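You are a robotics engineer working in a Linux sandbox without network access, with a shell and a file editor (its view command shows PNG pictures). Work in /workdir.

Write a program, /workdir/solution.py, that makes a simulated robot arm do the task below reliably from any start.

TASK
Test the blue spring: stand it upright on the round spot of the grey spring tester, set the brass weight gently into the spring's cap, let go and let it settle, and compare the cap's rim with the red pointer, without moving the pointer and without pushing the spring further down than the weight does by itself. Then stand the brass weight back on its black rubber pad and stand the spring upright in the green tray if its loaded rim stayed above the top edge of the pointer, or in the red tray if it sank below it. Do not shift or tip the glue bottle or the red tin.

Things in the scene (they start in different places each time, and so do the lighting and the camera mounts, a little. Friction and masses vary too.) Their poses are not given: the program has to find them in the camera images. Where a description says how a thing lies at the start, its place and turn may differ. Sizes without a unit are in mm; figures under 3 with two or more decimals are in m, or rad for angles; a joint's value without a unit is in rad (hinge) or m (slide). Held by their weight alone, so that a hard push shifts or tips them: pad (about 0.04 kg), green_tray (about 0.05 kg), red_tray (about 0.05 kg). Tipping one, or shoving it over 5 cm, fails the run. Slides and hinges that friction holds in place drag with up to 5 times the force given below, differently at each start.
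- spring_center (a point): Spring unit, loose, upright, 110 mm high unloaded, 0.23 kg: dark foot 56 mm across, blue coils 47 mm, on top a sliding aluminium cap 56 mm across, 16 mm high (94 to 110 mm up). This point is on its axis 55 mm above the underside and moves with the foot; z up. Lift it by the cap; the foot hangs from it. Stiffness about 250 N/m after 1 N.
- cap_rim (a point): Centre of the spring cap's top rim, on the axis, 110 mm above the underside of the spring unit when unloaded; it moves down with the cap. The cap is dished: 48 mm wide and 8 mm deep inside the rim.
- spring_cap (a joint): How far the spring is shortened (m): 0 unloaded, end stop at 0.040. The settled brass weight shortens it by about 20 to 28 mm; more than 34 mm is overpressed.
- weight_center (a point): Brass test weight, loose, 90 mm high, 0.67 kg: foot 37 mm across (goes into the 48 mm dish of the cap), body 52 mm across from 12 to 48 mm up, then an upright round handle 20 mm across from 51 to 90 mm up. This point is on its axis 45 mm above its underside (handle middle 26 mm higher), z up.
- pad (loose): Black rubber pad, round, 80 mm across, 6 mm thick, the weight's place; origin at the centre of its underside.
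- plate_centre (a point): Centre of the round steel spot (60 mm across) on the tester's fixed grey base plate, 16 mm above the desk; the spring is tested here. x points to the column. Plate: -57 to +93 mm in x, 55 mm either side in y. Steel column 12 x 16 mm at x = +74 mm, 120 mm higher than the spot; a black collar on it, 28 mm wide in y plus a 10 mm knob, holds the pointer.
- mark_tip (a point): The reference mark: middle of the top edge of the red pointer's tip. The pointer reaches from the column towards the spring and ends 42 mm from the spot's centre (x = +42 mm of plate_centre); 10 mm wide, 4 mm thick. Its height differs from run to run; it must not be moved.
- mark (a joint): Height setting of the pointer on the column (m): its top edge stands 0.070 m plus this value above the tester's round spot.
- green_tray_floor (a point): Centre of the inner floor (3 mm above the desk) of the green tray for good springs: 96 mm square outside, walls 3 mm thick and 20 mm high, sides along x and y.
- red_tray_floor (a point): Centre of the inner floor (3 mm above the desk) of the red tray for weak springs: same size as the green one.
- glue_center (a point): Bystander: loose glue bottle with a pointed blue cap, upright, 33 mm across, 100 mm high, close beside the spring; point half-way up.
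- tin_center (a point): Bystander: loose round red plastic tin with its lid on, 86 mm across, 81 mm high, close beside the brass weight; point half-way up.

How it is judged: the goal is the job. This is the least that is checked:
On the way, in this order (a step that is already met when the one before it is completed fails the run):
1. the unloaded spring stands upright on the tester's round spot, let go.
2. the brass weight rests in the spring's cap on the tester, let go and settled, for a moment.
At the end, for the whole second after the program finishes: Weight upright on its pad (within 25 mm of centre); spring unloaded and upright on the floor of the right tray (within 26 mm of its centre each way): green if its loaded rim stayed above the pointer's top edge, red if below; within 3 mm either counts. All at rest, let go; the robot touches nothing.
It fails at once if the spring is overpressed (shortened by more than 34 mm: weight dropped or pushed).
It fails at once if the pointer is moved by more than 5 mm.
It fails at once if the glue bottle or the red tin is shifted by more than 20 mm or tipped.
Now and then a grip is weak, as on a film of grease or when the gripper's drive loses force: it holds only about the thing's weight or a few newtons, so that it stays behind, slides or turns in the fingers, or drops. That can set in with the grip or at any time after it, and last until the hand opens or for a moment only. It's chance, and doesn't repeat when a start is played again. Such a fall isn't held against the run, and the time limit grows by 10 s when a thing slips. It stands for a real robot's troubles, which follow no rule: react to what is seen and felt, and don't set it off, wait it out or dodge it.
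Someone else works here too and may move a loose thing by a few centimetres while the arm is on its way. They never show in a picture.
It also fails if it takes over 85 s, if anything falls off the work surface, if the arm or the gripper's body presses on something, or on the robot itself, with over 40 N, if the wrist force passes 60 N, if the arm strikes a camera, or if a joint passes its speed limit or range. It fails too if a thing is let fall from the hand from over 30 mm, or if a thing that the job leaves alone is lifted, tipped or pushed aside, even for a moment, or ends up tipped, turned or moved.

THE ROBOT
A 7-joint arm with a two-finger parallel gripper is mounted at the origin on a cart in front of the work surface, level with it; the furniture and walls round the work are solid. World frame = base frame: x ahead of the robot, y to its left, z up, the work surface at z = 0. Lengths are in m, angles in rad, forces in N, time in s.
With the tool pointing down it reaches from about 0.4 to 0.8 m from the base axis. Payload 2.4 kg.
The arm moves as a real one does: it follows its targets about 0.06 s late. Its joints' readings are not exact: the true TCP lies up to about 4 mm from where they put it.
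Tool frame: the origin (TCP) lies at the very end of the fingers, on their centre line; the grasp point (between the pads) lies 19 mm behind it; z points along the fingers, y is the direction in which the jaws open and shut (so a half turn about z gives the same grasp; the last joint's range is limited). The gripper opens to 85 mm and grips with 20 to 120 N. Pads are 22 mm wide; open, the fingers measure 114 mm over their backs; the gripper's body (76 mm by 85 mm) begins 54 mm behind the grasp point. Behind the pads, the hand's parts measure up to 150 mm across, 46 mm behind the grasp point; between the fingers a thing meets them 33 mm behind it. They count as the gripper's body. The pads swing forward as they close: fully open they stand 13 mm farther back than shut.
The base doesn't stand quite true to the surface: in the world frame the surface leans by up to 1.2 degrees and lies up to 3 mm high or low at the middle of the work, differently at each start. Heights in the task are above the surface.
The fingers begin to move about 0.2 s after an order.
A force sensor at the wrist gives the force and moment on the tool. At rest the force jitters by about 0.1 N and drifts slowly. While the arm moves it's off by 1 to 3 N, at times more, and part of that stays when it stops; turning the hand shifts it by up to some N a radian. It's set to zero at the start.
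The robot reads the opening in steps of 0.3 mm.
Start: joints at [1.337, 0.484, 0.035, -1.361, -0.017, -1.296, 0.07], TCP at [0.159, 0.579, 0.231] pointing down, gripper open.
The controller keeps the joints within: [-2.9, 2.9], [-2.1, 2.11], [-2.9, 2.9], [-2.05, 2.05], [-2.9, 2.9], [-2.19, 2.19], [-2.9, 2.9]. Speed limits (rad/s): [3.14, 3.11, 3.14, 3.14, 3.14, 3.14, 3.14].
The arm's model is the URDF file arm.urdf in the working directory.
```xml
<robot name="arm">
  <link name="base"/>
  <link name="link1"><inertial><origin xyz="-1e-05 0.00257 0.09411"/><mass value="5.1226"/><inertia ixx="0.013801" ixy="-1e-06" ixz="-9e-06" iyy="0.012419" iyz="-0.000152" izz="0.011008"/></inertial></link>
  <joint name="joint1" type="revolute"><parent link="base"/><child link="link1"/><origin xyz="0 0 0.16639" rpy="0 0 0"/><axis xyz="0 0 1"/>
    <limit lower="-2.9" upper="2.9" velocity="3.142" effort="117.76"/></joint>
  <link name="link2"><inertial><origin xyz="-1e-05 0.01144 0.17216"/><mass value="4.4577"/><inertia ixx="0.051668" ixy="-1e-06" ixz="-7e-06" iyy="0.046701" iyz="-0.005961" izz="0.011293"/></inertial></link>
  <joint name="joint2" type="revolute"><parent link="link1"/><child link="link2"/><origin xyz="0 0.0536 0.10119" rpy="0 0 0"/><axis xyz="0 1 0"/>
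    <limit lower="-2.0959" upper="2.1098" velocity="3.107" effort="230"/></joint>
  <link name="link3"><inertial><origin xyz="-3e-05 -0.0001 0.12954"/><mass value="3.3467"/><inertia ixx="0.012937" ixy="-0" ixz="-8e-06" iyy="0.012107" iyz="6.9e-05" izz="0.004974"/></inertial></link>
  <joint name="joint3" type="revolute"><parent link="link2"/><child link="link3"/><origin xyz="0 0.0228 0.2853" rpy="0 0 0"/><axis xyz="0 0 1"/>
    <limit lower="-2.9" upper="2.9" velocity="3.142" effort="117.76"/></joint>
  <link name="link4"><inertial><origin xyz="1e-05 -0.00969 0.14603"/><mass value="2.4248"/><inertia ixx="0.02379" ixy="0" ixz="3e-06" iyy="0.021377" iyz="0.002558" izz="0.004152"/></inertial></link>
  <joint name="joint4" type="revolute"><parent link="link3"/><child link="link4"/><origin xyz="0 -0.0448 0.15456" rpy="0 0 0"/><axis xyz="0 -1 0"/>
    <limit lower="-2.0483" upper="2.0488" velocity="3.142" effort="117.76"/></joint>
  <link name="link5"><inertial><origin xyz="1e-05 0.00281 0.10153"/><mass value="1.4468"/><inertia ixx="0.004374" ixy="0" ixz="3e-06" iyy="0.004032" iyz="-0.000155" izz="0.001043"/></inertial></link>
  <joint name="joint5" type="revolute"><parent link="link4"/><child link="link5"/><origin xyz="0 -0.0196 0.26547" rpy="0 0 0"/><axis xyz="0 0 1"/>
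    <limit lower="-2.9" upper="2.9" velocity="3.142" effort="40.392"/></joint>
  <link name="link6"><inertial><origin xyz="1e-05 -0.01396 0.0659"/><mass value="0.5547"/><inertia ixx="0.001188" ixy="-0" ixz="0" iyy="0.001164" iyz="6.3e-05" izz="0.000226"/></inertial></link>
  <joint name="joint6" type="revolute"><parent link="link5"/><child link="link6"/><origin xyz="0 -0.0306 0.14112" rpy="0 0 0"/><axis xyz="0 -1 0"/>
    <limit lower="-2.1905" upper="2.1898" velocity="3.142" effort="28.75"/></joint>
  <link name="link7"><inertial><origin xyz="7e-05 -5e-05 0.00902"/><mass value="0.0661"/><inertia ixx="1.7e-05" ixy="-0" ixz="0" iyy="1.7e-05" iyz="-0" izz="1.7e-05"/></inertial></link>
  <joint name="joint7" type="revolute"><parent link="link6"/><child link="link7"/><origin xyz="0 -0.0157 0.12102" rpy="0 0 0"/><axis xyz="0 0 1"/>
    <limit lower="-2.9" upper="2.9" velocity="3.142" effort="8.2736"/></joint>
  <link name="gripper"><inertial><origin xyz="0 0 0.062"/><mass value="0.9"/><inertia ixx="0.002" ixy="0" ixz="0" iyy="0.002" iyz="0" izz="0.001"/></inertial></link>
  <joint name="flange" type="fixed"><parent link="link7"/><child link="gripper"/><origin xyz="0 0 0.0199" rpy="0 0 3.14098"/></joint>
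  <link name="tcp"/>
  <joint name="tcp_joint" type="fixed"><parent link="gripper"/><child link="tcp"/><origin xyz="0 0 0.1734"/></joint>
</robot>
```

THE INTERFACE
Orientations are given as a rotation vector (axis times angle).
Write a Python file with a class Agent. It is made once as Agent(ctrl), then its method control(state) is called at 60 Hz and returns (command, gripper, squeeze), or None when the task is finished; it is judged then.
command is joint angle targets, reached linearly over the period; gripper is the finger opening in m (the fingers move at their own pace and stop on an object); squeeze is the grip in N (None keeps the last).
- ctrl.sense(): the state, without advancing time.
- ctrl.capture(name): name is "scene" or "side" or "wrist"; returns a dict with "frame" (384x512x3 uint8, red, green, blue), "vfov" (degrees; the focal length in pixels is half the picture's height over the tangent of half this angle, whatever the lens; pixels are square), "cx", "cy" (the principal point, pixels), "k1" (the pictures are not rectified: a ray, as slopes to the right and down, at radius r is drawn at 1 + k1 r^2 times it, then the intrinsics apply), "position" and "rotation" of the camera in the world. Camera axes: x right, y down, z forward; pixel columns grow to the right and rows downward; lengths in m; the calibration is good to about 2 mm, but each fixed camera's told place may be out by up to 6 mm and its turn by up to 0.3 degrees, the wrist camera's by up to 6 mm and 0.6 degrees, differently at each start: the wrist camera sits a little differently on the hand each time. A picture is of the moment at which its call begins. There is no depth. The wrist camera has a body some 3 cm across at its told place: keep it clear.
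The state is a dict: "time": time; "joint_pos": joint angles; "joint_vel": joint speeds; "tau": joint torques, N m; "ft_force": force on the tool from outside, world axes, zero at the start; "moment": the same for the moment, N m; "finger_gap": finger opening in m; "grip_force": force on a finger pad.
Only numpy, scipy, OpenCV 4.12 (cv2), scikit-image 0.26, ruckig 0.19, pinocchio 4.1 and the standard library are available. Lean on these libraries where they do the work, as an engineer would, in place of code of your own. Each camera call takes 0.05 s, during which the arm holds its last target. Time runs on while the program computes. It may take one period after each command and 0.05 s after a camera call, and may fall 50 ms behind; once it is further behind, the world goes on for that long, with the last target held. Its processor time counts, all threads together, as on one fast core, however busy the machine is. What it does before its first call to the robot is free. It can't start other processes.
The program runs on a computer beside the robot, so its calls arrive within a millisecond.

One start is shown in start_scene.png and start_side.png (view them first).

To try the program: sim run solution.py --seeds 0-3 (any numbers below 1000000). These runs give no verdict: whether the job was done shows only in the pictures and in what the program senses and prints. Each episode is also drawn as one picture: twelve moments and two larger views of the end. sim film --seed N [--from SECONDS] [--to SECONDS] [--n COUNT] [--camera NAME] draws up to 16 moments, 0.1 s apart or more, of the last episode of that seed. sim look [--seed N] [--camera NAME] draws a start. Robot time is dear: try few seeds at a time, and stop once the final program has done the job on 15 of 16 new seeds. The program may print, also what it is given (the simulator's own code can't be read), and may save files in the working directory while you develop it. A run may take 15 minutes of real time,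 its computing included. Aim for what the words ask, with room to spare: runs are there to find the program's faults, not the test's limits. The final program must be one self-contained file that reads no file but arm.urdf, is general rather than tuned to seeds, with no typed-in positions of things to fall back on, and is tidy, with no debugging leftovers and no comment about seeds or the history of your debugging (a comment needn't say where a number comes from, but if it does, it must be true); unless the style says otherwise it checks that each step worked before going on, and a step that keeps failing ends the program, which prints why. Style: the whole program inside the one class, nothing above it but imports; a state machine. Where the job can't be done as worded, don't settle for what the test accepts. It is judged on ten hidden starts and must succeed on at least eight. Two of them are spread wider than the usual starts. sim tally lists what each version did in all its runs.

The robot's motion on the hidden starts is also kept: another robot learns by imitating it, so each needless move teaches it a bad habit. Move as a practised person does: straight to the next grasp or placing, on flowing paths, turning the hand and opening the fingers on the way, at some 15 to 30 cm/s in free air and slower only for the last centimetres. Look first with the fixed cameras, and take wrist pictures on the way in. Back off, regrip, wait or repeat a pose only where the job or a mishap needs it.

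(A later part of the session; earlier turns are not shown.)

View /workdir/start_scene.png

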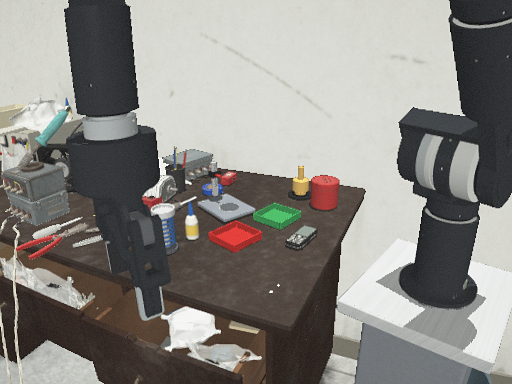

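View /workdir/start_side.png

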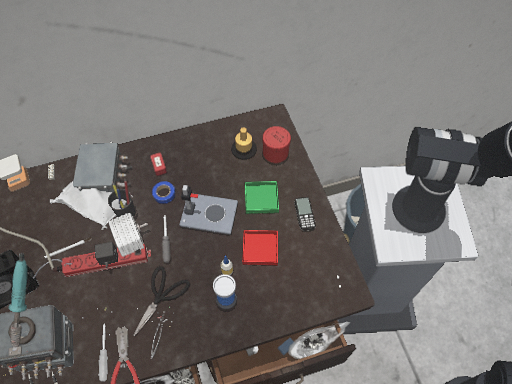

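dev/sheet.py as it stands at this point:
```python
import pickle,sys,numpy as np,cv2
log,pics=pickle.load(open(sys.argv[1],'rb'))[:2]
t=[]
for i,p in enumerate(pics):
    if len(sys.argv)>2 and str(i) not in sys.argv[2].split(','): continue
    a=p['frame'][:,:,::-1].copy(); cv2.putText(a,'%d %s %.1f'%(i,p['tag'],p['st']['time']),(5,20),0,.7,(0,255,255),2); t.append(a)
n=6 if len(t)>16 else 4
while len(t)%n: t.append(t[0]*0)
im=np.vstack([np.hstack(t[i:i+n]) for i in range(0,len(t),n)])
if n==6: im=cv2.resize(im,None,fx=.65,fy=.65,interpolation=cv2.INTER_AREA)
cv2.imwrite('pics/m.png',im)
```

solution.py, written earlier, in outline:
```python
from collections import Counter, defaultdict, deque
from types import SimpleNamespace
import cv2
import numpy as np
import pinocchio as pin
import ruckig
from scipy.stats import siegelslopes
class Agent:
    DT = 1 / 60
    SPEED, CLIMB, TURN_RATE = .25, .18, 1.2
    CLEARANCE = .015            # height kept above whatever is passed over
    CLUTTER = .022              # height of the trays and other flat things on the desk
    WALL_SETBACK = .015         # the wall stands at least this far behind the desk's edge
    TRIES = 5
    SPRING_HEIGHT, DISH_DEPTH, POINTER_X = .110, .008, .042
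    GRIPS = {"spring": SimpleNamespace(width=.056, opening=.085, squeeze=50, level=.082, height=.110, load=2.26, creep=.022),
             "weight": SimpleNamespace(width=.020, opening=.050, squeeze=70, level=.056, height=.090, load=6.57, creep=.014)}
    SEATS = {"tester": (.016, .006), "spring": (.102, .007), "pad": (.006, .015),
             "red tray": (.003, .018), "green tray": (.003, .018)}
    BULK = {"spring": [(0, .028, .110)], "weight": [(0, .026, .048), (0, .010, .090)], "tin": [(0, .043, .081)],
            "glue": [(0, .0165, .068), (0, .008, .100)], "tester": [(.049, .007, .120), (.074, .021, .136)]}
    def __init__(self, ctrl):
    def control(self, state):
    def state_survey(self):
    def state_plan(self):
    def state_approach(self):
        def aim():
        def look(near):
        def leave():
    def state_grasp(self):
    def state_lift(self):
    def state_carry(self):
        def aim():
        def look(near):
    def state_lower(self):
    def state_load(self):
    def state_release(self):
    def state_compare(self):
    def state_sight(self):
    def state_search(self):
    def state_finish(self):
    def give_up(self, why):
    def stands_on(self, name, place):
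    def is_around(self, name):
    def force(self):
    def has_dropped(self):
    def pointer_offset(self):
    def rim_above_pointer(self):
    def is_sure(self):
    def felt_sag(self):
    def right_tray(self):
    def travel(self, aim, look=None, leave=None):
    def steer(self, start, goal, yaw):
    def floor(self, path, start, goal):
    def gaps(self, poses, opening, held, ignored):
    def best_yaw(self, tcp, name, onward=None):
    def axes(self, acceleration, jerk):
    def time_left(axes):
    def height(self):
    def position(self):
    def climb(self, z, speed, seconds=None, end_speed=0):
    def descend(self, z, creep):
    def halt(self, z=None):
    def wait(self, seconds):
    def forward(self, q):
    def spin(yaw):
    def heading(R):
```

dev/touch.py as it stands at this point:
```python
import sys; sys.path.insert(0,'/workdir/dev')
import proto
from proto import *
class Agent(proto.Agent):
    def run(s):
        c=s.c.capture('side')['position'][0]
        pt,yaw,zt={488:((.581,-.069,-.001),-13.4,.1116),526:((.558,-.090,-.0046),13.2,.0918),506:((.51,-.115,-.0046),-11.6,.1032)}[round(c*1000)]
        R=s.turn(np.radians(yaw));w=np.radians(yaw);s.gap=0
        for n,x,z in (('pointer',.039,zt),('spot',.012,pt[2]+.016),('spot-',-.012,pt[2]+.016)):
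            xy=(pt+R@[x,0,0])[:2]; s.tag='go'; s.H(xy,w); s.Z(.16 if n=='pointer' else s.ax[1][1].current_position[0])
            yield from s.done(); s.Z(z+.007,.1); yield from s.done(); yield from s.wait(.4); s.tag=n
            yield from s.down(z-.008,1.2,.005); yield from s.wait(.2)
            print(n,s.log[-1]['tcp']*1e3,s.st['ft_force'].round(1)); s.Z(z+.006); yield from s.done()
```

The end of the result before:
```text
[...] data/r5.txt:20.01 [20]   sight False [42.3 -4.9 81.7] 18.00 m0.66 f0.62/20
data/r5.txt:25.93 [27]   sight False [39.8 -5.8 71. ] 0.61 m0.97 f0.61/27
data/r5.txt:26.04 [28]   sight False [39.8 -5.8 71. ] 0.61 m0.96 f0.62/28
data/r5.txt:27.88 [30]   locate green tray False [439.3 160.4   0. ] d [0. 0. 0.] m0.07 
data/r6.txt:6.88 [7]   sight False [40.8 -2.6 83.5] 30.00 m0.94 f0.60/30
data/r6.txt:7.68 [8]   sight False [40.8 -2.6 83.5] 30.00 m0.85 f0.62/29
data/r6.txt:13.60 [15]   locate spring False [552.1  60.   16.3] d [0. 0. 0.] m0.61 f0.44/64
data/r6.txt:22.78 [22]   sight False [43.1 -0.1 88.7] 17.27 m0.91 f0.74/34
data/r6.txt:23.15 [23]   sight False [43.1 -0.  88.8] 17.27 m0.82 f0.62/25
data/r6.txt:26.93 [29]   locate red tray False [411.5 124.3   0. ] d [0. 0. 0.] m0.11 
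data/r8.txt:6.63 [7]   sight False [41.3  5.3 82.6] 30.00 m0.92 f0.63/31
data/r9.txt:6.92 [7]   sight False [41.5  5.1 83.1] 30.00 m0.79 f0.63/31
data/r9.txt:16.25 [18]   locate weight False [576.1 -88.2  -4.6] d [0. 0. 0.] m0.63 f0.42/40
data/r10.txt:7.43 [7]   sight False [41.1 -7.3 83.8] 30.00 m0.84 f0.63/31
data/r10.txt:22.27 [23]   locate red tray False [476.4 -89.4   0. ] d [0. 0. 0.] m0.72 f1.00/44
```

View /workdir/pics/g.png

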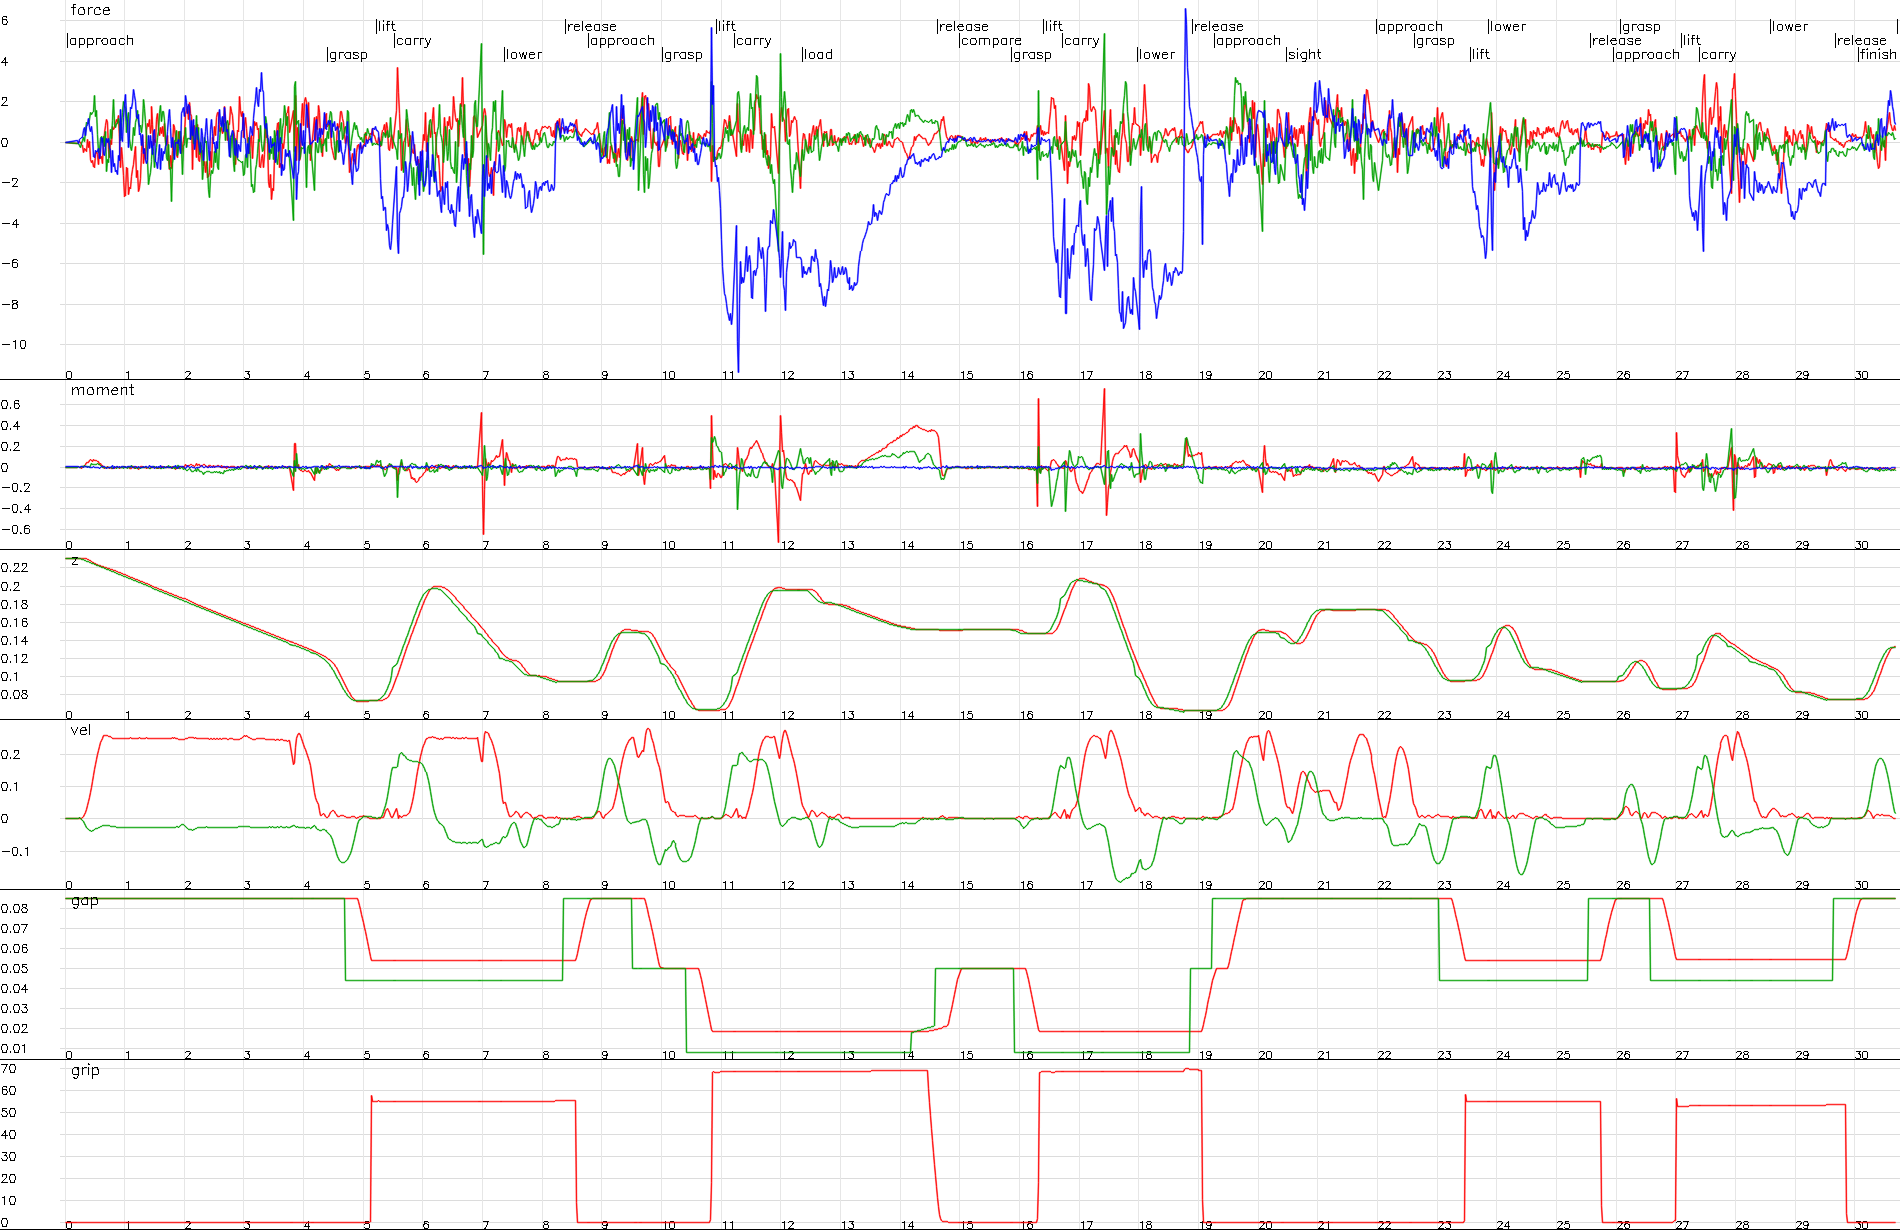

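```bash
cd /workdir; sed -n '/22.6[0-9] /,/27.[0-9]* .*carry/p' data/r5.txt | cut -c1-130; echo; sed -n '/grasp weight spring/,/load weight/p' data/r6.txt | cut -c1-130; echo; sed -n '/load weight/,$p' data/r9.txt | cut -c1-130; python dev/plot.py data/r6.pkl 8 14 pics/g0.png;  python dev/plot.py data/r9.pkl 13 16.5 pics/g1.png; python dev/sheet.py data/r9.pkl 13,14,15,16,17,18,19,7
```

View /workdir/pics/g0.png

View /workdir/pics/g1.png

View /workdir/pics/m.png

```text

8.72 [10] grasp weight spring [ 457.1 -225.8  115.8] yaw 22 F [-0.4 -1.4  0.7]
9.58 [10] lift weight spring [ 454.2 -227.2   62. ] yaw 22 F [ 0.2 -0.5  0.2]
9.88 [11]   hold True [ 1.8 -0.2 67.7] f1.00/82
9.88 [11] lower weight None [ 451.4 -225.7   75.3] yaw 22 F [-0.   0.1 -6.5]
10.65 [11] release weight None [ 454.7 -227.7   87.8] yaw 22 F [-3.5  4.  18.2]
11.05 [12]   locate weight True [ 452.5 -225.2    6.6] d [ -3.8   1.8 -13.4] m0.77 f0.99/135
11.05 [12] grasp weight spring [ 454.  -227.    86.4] yaw 22 F [ 0.  -0.   0.1]
11.80 [12] lift weight spring [ 453.4 -226.2   62. ] yaw 22 F [-0.6  1.7  1.3]
12.10 [13]   hold True [-0.3 -1.  57.2] f0.95/71
12.10 [13] carry weight spring [ 451.4 -225.9   75.7] yaw 22 F [-0.9 -0.2 -8.2]
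13.25 [14]   hold True [-0.5 -0.9 57.6] f0.92/69
13.25 [14]   locate spring True [552.1  60.   16.3] d [-0.   0.4  1. ] m0.78 f0.95/229
13.25 [14]   sight True [43.1  0.1 88.1] 17.27 m0.83 f0.93/38
13.60 [15]   hold True [-1.1 -1.  58.4] f0.85/64
13.60 [15]   locate spring False [552.1  60.   16.3] d [0. 0. 0.] m0.61 f0.44/64
13.68 [15] load weight spring [550.1  56.7 199.9] yaw 21 F [ 0.9  1.9 -7.5]

10.80 [13] load weight spring [584.7 -95.7 199.2] yaw 66 F [-0.4  0.8 -6.3]
13.25 [13] release weight spring [577.4 -87.5 147.2] yaw 66 F [-0.9 -0.2 -0.2]
13.62 [14]   locate weight True [576.4 -88.5  88.8] d [-0.6 -0.4 -1.9] m0.88 f0.97/130
13.62 [14] compare weight pad [577.9 -87.4 147.2] yaw 66 F [ 0. -0. -0.]
14.48 [15]   locate weight True [576.4 -88.5  88.9] d [ 0.  -0.   0.1] m0.89 f0.98/139
14.48 [15]   sag 0.02447689146090208 [17.2 24.5 24.5] f0.64/37
14.48 [15] grasp weight pad [577.4 -87.5 147.4] yaw 66 F [ 0.2 -0.1 -0.2]
15.00 [15] lift weight pad [577.2 -87.4 147.3] yaw 66 F [0.6 0.1 0.1]
15.30 [16]   hold True [-1.  -0.5 62.3] f0.97/76
15.30 [16] carry weight pad [575.  -87.1 160.6] yaw 66 F [ 0.8  0.  -4.7]
15.48 [16] search weight pad [576.9 -87.5 194.3] yaw 66 F [-1.4  0.  -1.4]
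16.25 [18]   locate weight False [576.1 -88.2  -4.6] d [0. 0. 0.] m0.63 f0.42/40
16.25 [18] None weight pad [578.7 -93.5 216.3] yaw 66 F [ 0.1 -0.  -0.5]
```

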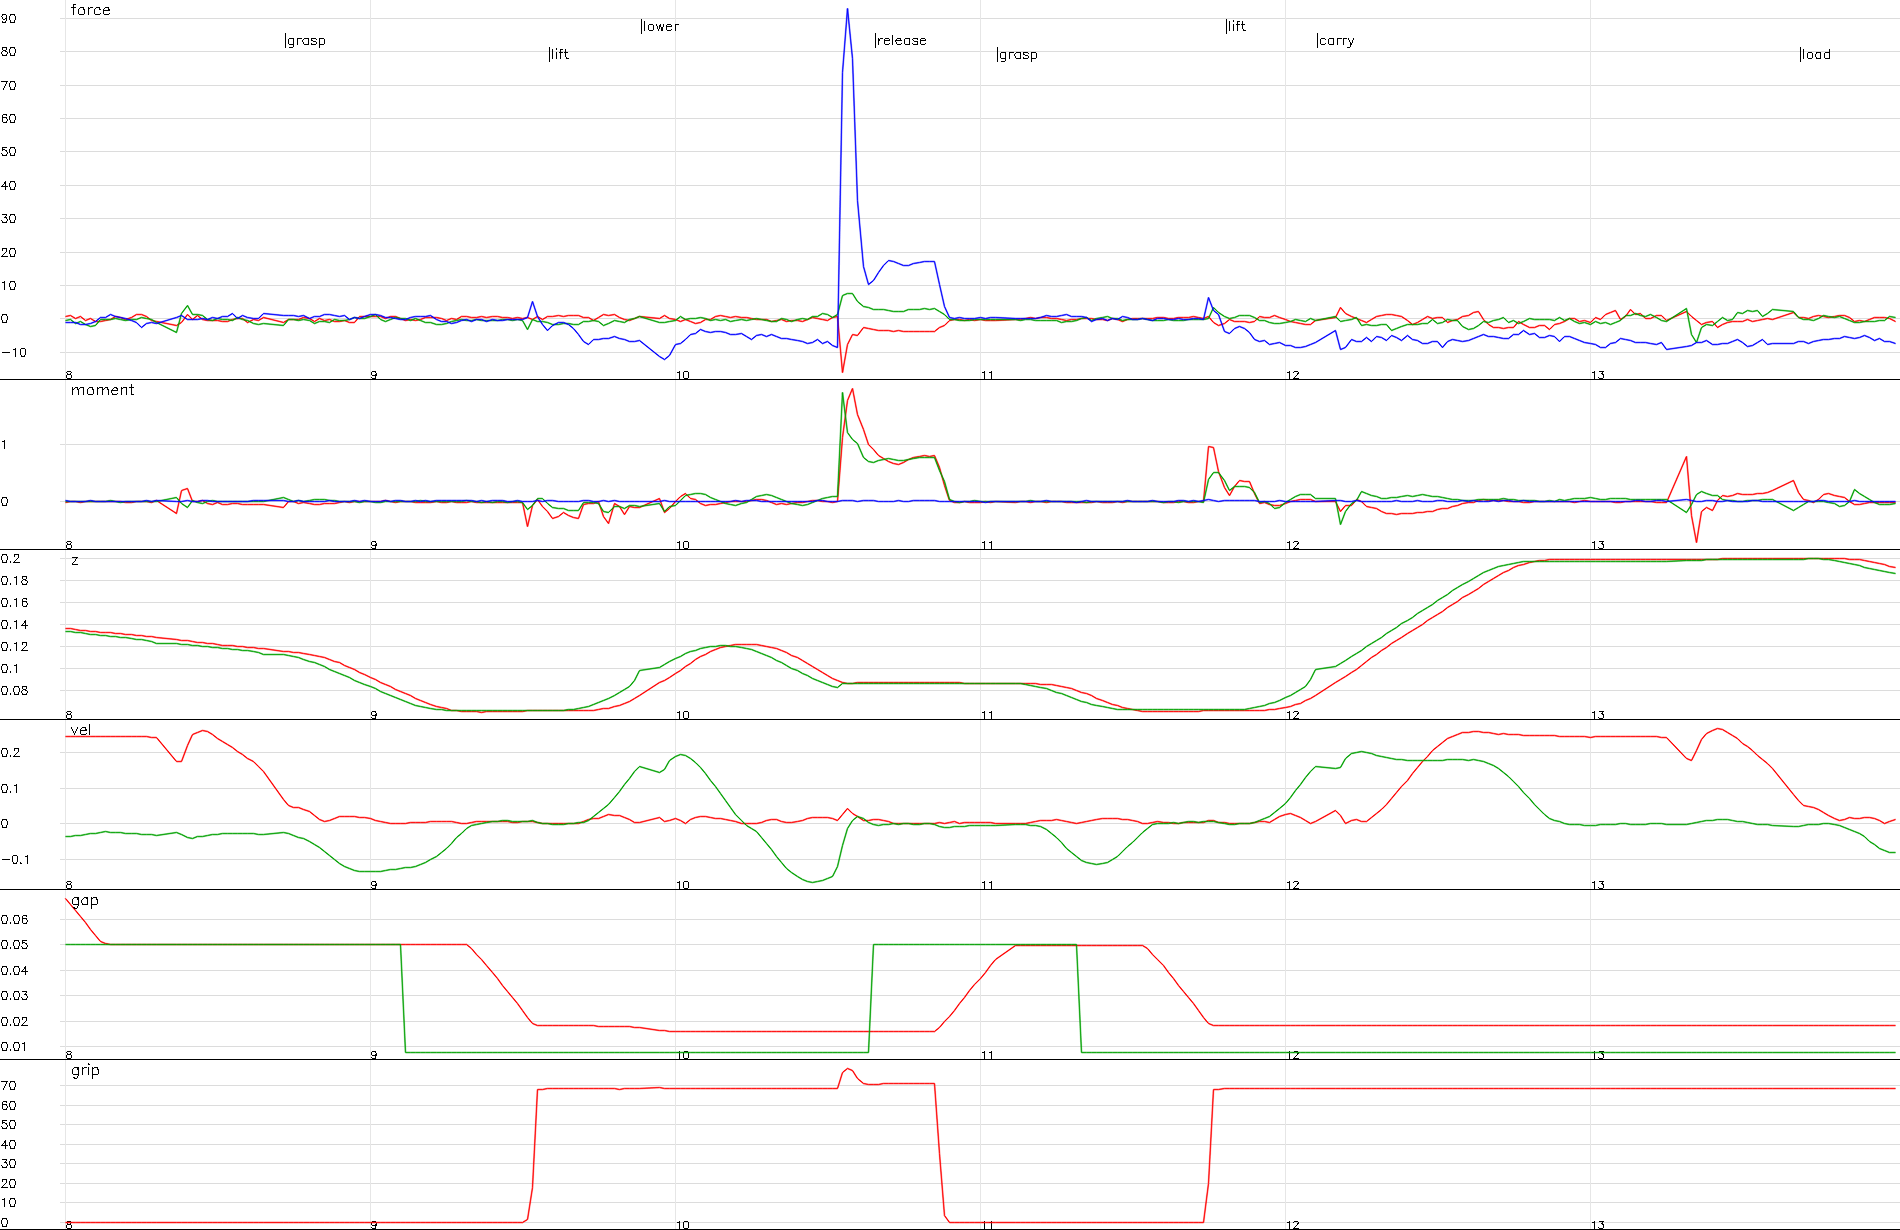

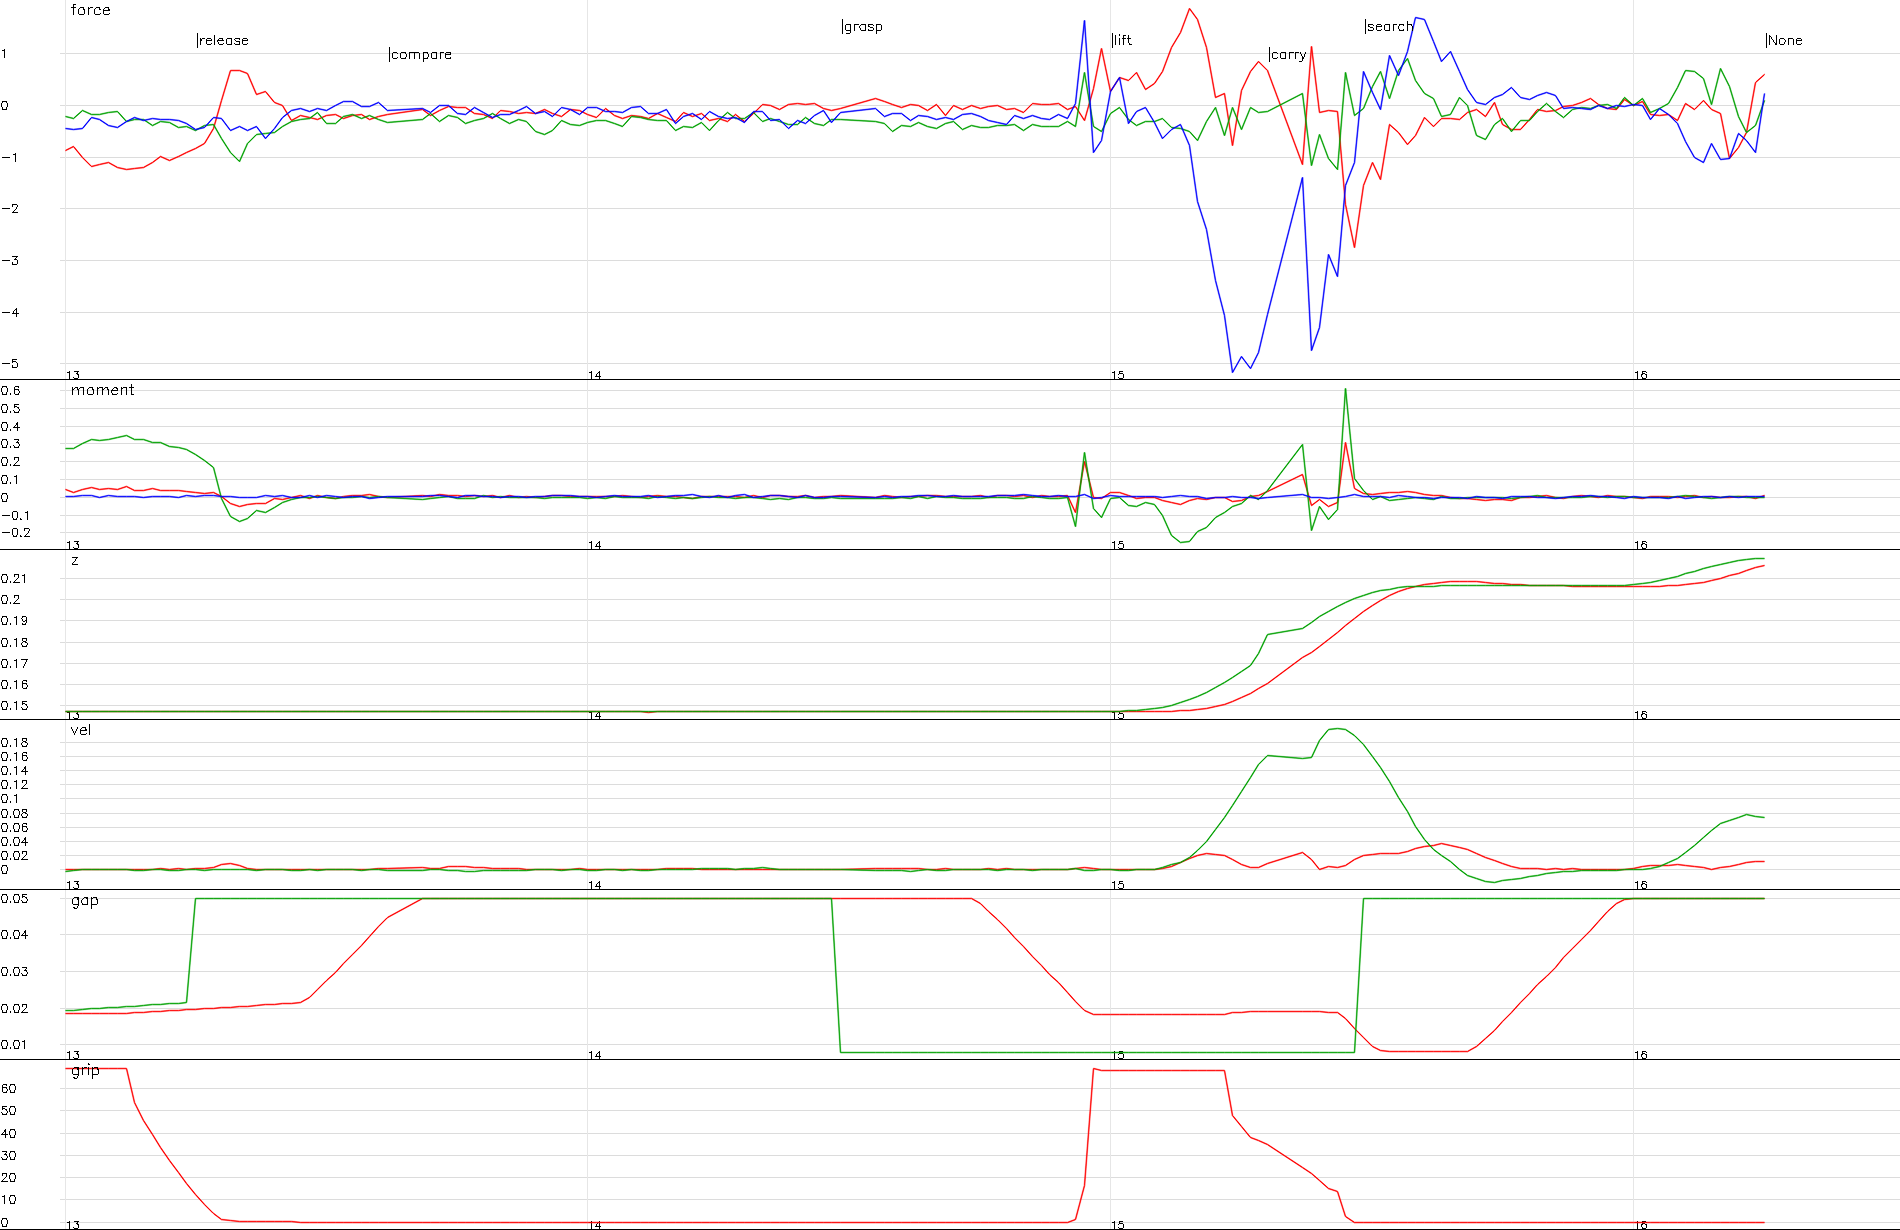

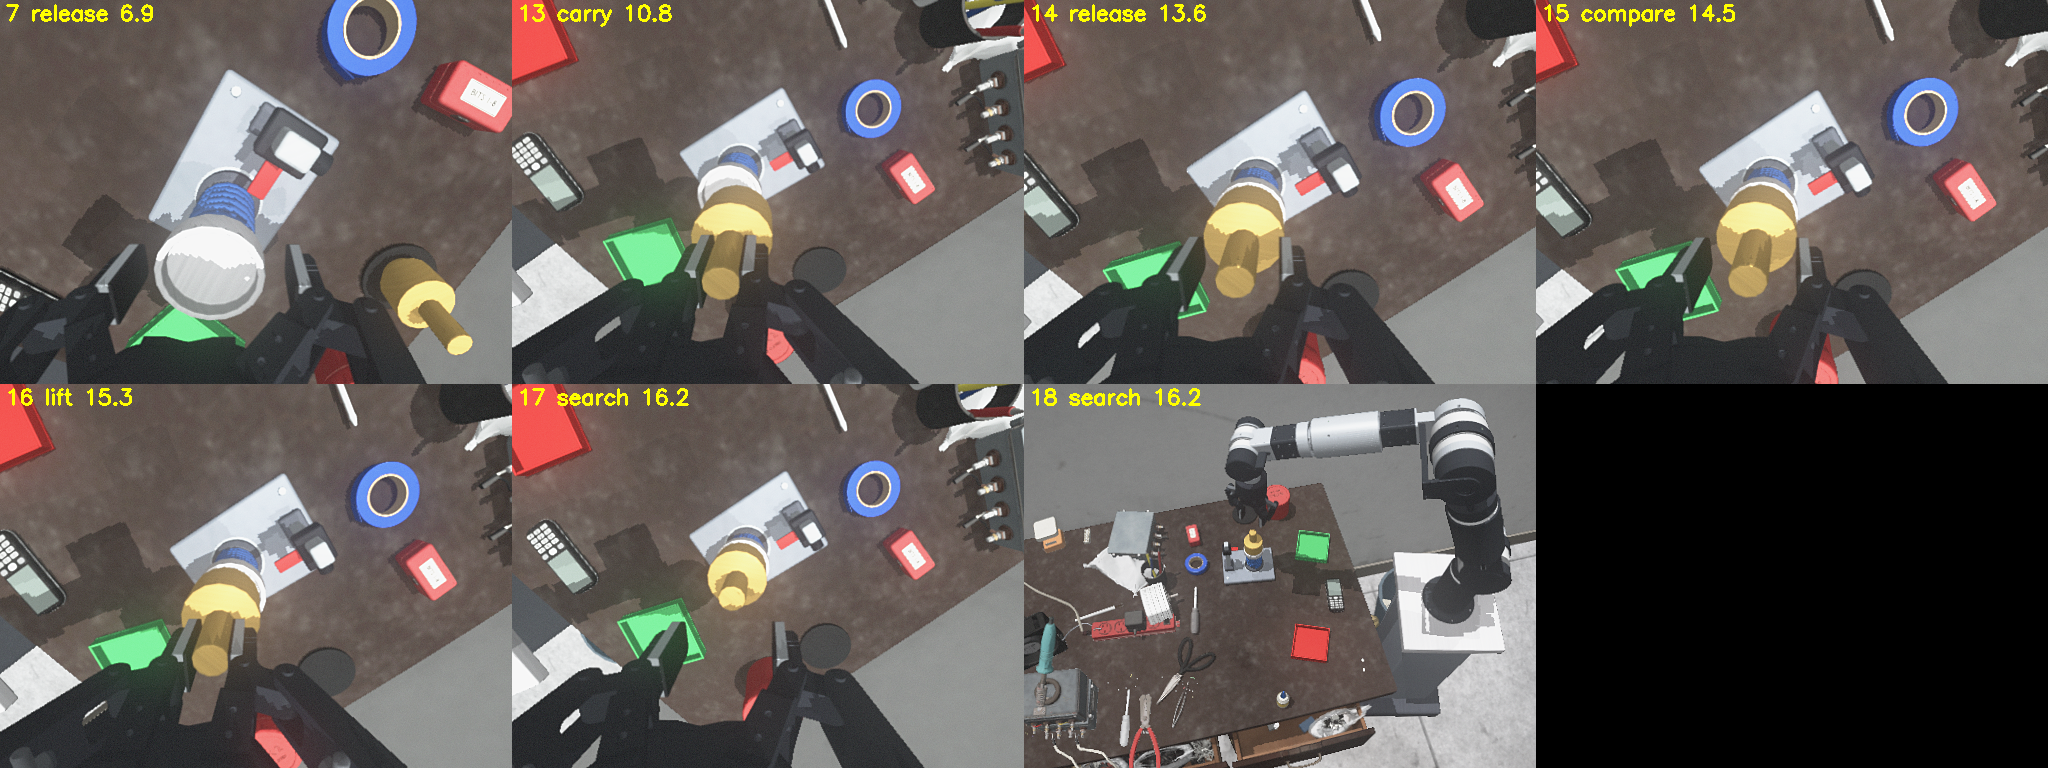

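```bash
cd /workdir; awk '$1>22.4 && $1<27.5' data/r5.txt | cut -c1-130; cat > dev/gap.py <<'E'
import pickle,sys,numpy as np
for s in sys.argv[1:]:
    log,_=pickle.load(open(f'data/r{s}.pkl','rb')); runs=[];cur=[]
    for l in log:
        if l['tag'] in ('lift','carry','lower','load'): cur.append(l)
        elif cur: runs.append(cur); cur=[]
    print(s,[ '%.1f-%.1f/%.0f-%.0f'%(min(l['finger_gap'] for l in r)*1e3,max(l['finger_gap'] for l in r[:-15])*1e3,min(l['grip_force'] for l in r[:-15]),max(l['grip_force'] for l in r)) for r in runs],'cpu',sorted([round(l['cpu']*1e3) for l in log])[-6:], 'med %.1f'%(1e3*np.median([l['cpu'] for l in log])))
E
python dev/gap.py 2 3 4 5 6 7 8 9 10;python dev/sheet.py data/r5.pkl 2,7,8,12,13,15,20,21,22,23,24,25,26,27,28,29
```

View /workdir/pics/m.png

```text
22.52 [25]   locate spring True [575.5  89.2  14.1] d [-0.3 -0.3  0.5] m0.78 f0.93/222
22.52 [25]   sight True [39.8 -5.8 71. ] 0.61 m0.95 f1.00/37
22.59 [25] grasp spring green tray [575.5  87.4 142. ] yaw -6 F [ 0.4 -0.6 -0.3]
23.52 [25] lift spring green tray [575.5  89.2  95.7] yaw -6 F [-0.5 -0.2  0.4]
23.82 [26]   hold True [-3.2 -1.  89.7] f0.78/125
23.82 [26] lower spring None [573.3  88.9 109.3] yaw -6 F [-0.7 -0.1 -5.3]
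25.54 [26] release spring None [575.6  89.2  94.6] yaw -6 F [-0.1 -0.   0.7]
25.93 [27]   locate spring True [572.4  92.1   5.4] d [-0.1  1.6  0.5] m0.79 f0.55/132
25.93 [27]   sight False [39.8 -5.8 71. ] 0.61 m0.97 f0.61/27
25.93 [27] approach spring green tray [575.6  89.2  94.4] yaw -5 F [-0.  0. -0.]
26.04 [28]   locate spring True [572.4  92.    5.5] d [ 0.  -0.1  0. ] m0.80 f0.57/138
26.04 [28]   sight False [39.8 -5.8 71. ] 0.61 m0.96 f0.62/28
26.04 [28] grasp spring green tray [575.5  89.2  94.5] yaw -5 F [ 0.  -0.1 -0. ]
27.06 [28] lift spring green tray [571.9  92.1  86.8] yaw -5 F [0.2 0.4 0.2]
27.36 [29]   hold True [ 1.1 -1.  81. ] f0.83/120
27.36 [29] carry spring green tray [570.7  92.6 101. ] yaw -5 F [ 0.2  1.4 -3.9]
2 ['54.5-54.5/54-54', '18.2-18.4/68-69', '18.2-18.2/68-72', '54.7-54.7/52-53'] cpu [35, 42, 49, 52, 57, 540] med 0.0
3 ['54.7-54.7/52-53', '18.4-18.4/68-69', '18.4-18.4/68-71', '54.5-54.5/54-54'] cpu [38, 38, 41, 49, 65, 499] med 0.0
4 ['54.7-54.7/53-54', '18.4-18.4/68-69', '18.4-18.4/68-72', '54.2-54.2/54-55'] cpu [34, 36, 44, 58, 59, 402] med 0.0
5 ['53.9-53.9/55-55', '18.2-18.2/68-69', '18.2-18.4/68-70', '54.2-54.2/55-55', '54.5-54.5/53-53'] cpu [56, 60, 62, 63, 75, 402] med 0.0
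6 ['54.7-54.7/52-53', '16.0-18.4/68-79', '18.4-18.4/68-69', '18.2-18.2/68-71', '54.7-54.7/52-54'] cpu [44, 46, 49, 57, 66, 517] med 0.0
7 ['54.2-54.2/55-55', '18.2-18.2/68-69', '18.2-18.2/68-71', '53.9-53.9/55-55'] cpu [43, 53, 69, 69, 75, 433] med 0.0
8 ['54.7-54.7/52-53', '18.2-18.2/68-69', '18.2-18.2/68-70', '54.5-54.5/53-54'] cpu [36, 39, 48, 50, 63, 396] med 0.0
9 ['54.5-54.5/54-54', '18.2-18.4/68-69', '14.4-18.2/68-68'] cpu [36, 41, 54, 78, 93, 755] med 0.0
10 ['54.2-54.2/54-55', '18.2-18.4/68-69', '18.2-18.2/68-70', '54.2-54.2/54-55'] cpu [49, 68, 70, 70, 89, 355] med 0.0
```

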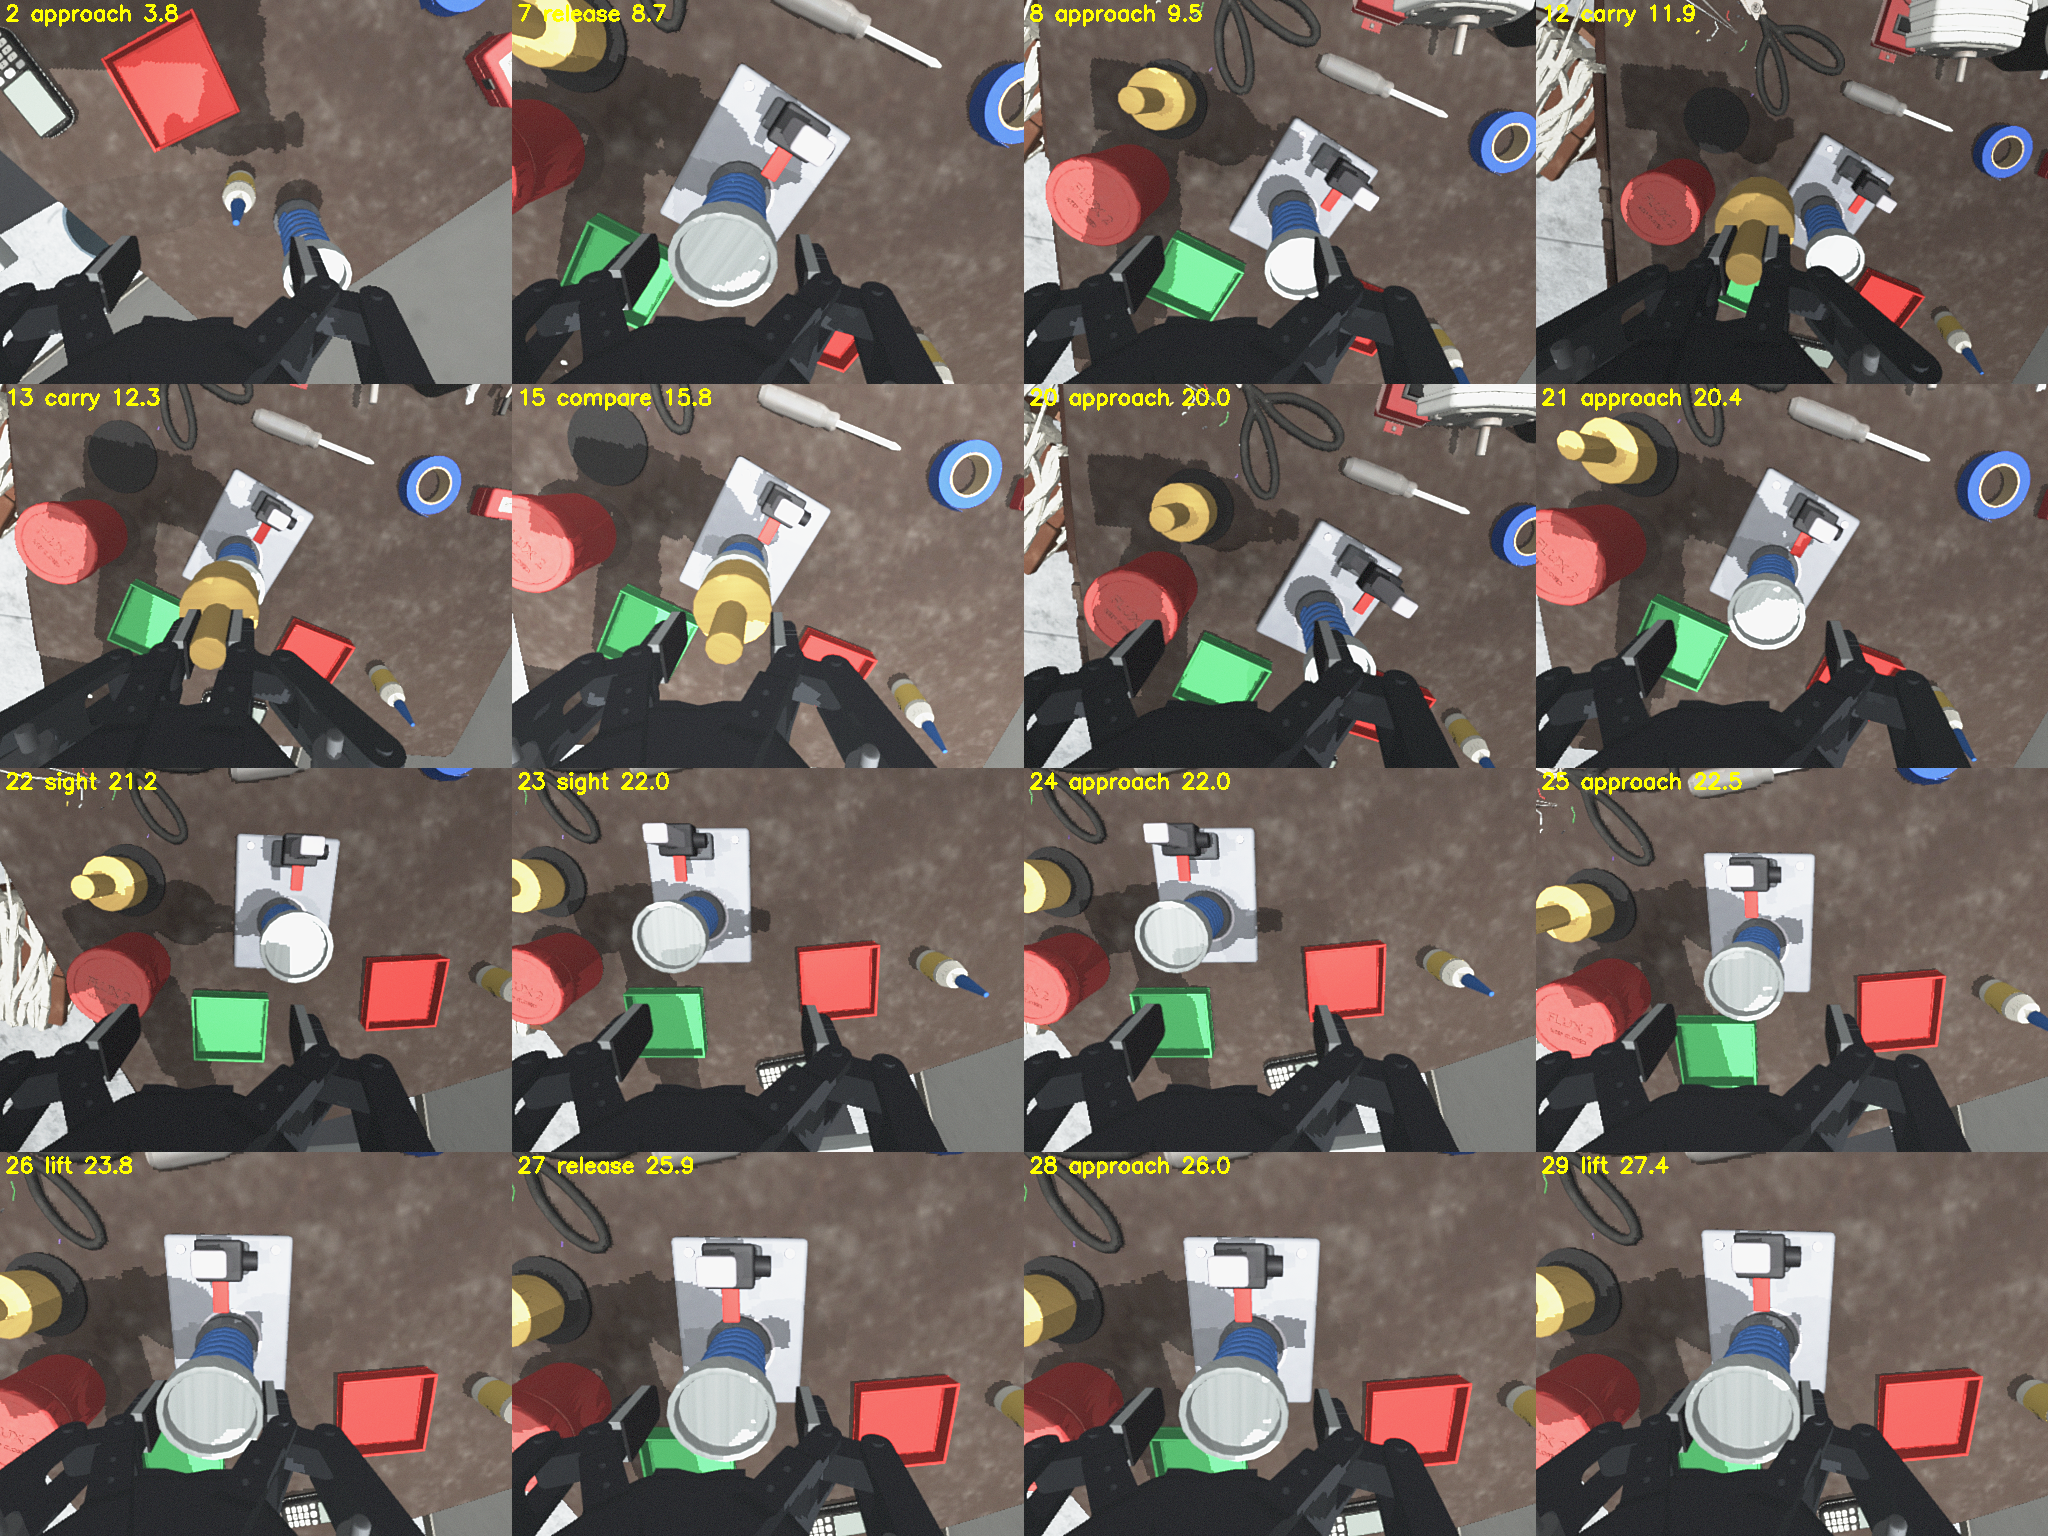

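```bash
cd /workdir; cat > dev/rep.py <<'E'
import sys; sys.path.insert(0,'/workdir')
import solution,pickle,re,numpy as np,cv2
np.set_printoptions(precision=1,suppress=True,linewidth=220)
def load(f):
    log,pics=pickle.load(open(f,'rb'))
    class C:
        def capture(s,n): return pics[0] if n=='side' else pics[s.i]
    c=C(); c.i=1; a=solution.Agent(c); a.control(pics[1]['st'])
    def V(i):
        c.i=i; a.sensed=pics[i]['st']; a.pose=a.forward(a.sensed['joint_pos']); g=a.wrist_view(); next(g)
        try: next(g)
        except StopIteration as e: return e.value
    return a,V,pics
E
cat > dev/t6.py <<'E'
import sys; sys.path.insert(0,'/workdir/dev')
from rep import *
for f,truth in [('p0',95.7),('p1',79.5),('p2',89.0),('r2',89.0)]+[(f'r{i}',0) for i in range(3,11)]:
    a,V,pics=load(f'data/{f}.pkl'); ok=False
    for i in ((10,11,13) if f[0]=='p' else (5,6)): a.locate(V(i),'tester')
    pt,R=a.at['tester'],a.turned['tester']; tip=np.array([*(R@[.042,0,0])[:2],.1]); rows=[]
    for i in range(5 if f[0]=='r' else 10,len(pics)):
        if pics[i]['name']!='wrist' or pics[i]['tag'].startswith(('lift','sight')): continue
        v=V(i)
        if np.linalg.norm((a.pose.translation-pt)[:2])>.13: continue
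        g=a.sensed['finger_gap']
        if a.sensed['grip_force']>10:
            n='spring' if g>.04 else 'weight'
            for b in a.bodies[n]: a.blank(v,b+a.pose.act(np.array([0,0,a.GRIPS[n].level])))
        sc,p=a.match(v,a.shapes['pointer'],pt+tip,R,.025)
        a.blank(v,a.box((.015,.04),(-.012,.012),(-.006,.002))@R.T+p)
        r=a.fit(v,a.shapes['pointer'],p,R,[.005,.005,.02,1e-4,1e-4,1e-4],(3,2,2))
        if sc<.45 or r.support<.75 or r.count<18: continue
        if i>(14 if f[0]=='p' else 6): a.blank(v,a.cylinder(.031,.016,.13)+pt)
        a.blank(v,a.box((.06,.09),(-.024,.016),(.016,.136))@R.T+pt)
        t=a.fit(v,a.edges['tester'],pt,R,[.005,.005,.004,1e-4,1e-4,.05],(4,2,2))
        if t.count<50 or t.support<.6: continue
        u=(r.p-v.p)/np.linalg.norm(r.p-v.p); Q=np.eye(3)-np.outer(u,u)
        m=R@[.018,0,.014]; fl=a.on_plane(v,a.project(v,t.p+m),pt[2]+.014)-m
        rows.append((Q,v.p-t.p,v.p-fl,v.p-pt,i,t.p[2]))
        A=sum(x[0] for x in rows)+np.diag([.01,.01,.001]); tip=np.linalg.solve(A,sum(x[0]@x[1] for x in rows)+np.diag([.01,.01,.001])@tip)
    A=sum(x[0] for x in rows); out=[]
    for k in (1,2,3):
        x=np.linalg.solve(A,sum(r[0]@r[k] for r in rows)); out.append('%.1f(%.2f)'%(x[2]*1e3-16,1e3*np.sqrt(np.mean([np.sum((r[0]@(r[k]-x))**2) for r in rows]))))
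    cap=re.findall(r'sight \w+ \[(.*?)\] (\S+)',open(f'data/{f}.txt').read())[-1] if f[0]=='r' else ''
    print(f,truth,out,len(rows),'doubt %.2f'%(.4*np.linalg.inv(A)[2,2]**.5),cap,'zplate %.1f vs %.1f'%(np.median([r[5] for r in rows])*1e3,pt[2]*1e3))
E
python dev/t6.py
```

```text
p0 95.7 ['96.5(0.30)', '96.5(0.25)', '97.3(0.40)'] 18 doubt 0.31  zplate -0.8 vs -1.0
p1 79.5 ['81.0(0.37)', '81.0(0.34)', '81.1(0.27)'] 17 doubt 0.48  zplate -5.1 vs -5.3
p2 89.0 ['91.3(0.24)', '91.1(0.23)', '90.5(0.67)'] 16 doubt 0.51  zplate -4.6 vs -4.5
r2 89.0 ['91.2(0.33)', '91.4(0.35)', '91.4(0.78)'] 12 doubt 0.34 ('38.7 -9.9 89.6', '0.58') zplate -4.8 vs -5.4
r3 0 ['74.6(0.46)', '74.8(0.44)', '74.6(0.44)'] 13 doubt 0.51 ('40.4  0.7 73.4', '0.69') zplate -3.9 vs -3.6
r4 0 ['90.1(0.18)', '89.9(0.15)', '90.2(0.27)'] 11 doubt 0.49 ('43.3 -8.3 88.7', '0.76') zplate -1.6 vs -1.5
r5 0 ['72.8(0.40)', '72.6(0.38)', '73.6(0.32)'] 16 doubt 0.40 ('39.8 -5.8 71. ', '0.61') zplate -2.8 vs -2.5
r6 0 ['102.3(0.36)', '102.2(0.32)', '102.8(0.33)'] 13 doubt 0.44 (' 43.4  -3.2 100.7', '0.70') zplate -2.1 vs -1.3
r7 0 ['80.9(0.30)', '80.9(0.29)', '81.8(0.52)'] 11 doubt 0.52 ('39.3 -5.3 79.7', '0.78') zplate -0.8 vs -0.8
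r8 0 ['99.8(0.24)', '100.0(0.26)', '101.7(0.77)'] 11 doubt 0.49 ('42.8  6.5 98.4', '0.80') zplate -3.6 vs -3.7
r9 0 ['93.7(0.30)', '93.4(0.28)', '93.9(0.78)'] 10 doubt 0.48 ('42.8  5.9 92.9', '3.15') zplate -4.9 vs -3.7
r10 0 ['87.2(1.10)', '87.1(1.10)', '87.0(1.12)'] 10 doubt 0.54 ('42.8 -8.6 86.5', '0.99') zplate -2.4 vs -2.1
```

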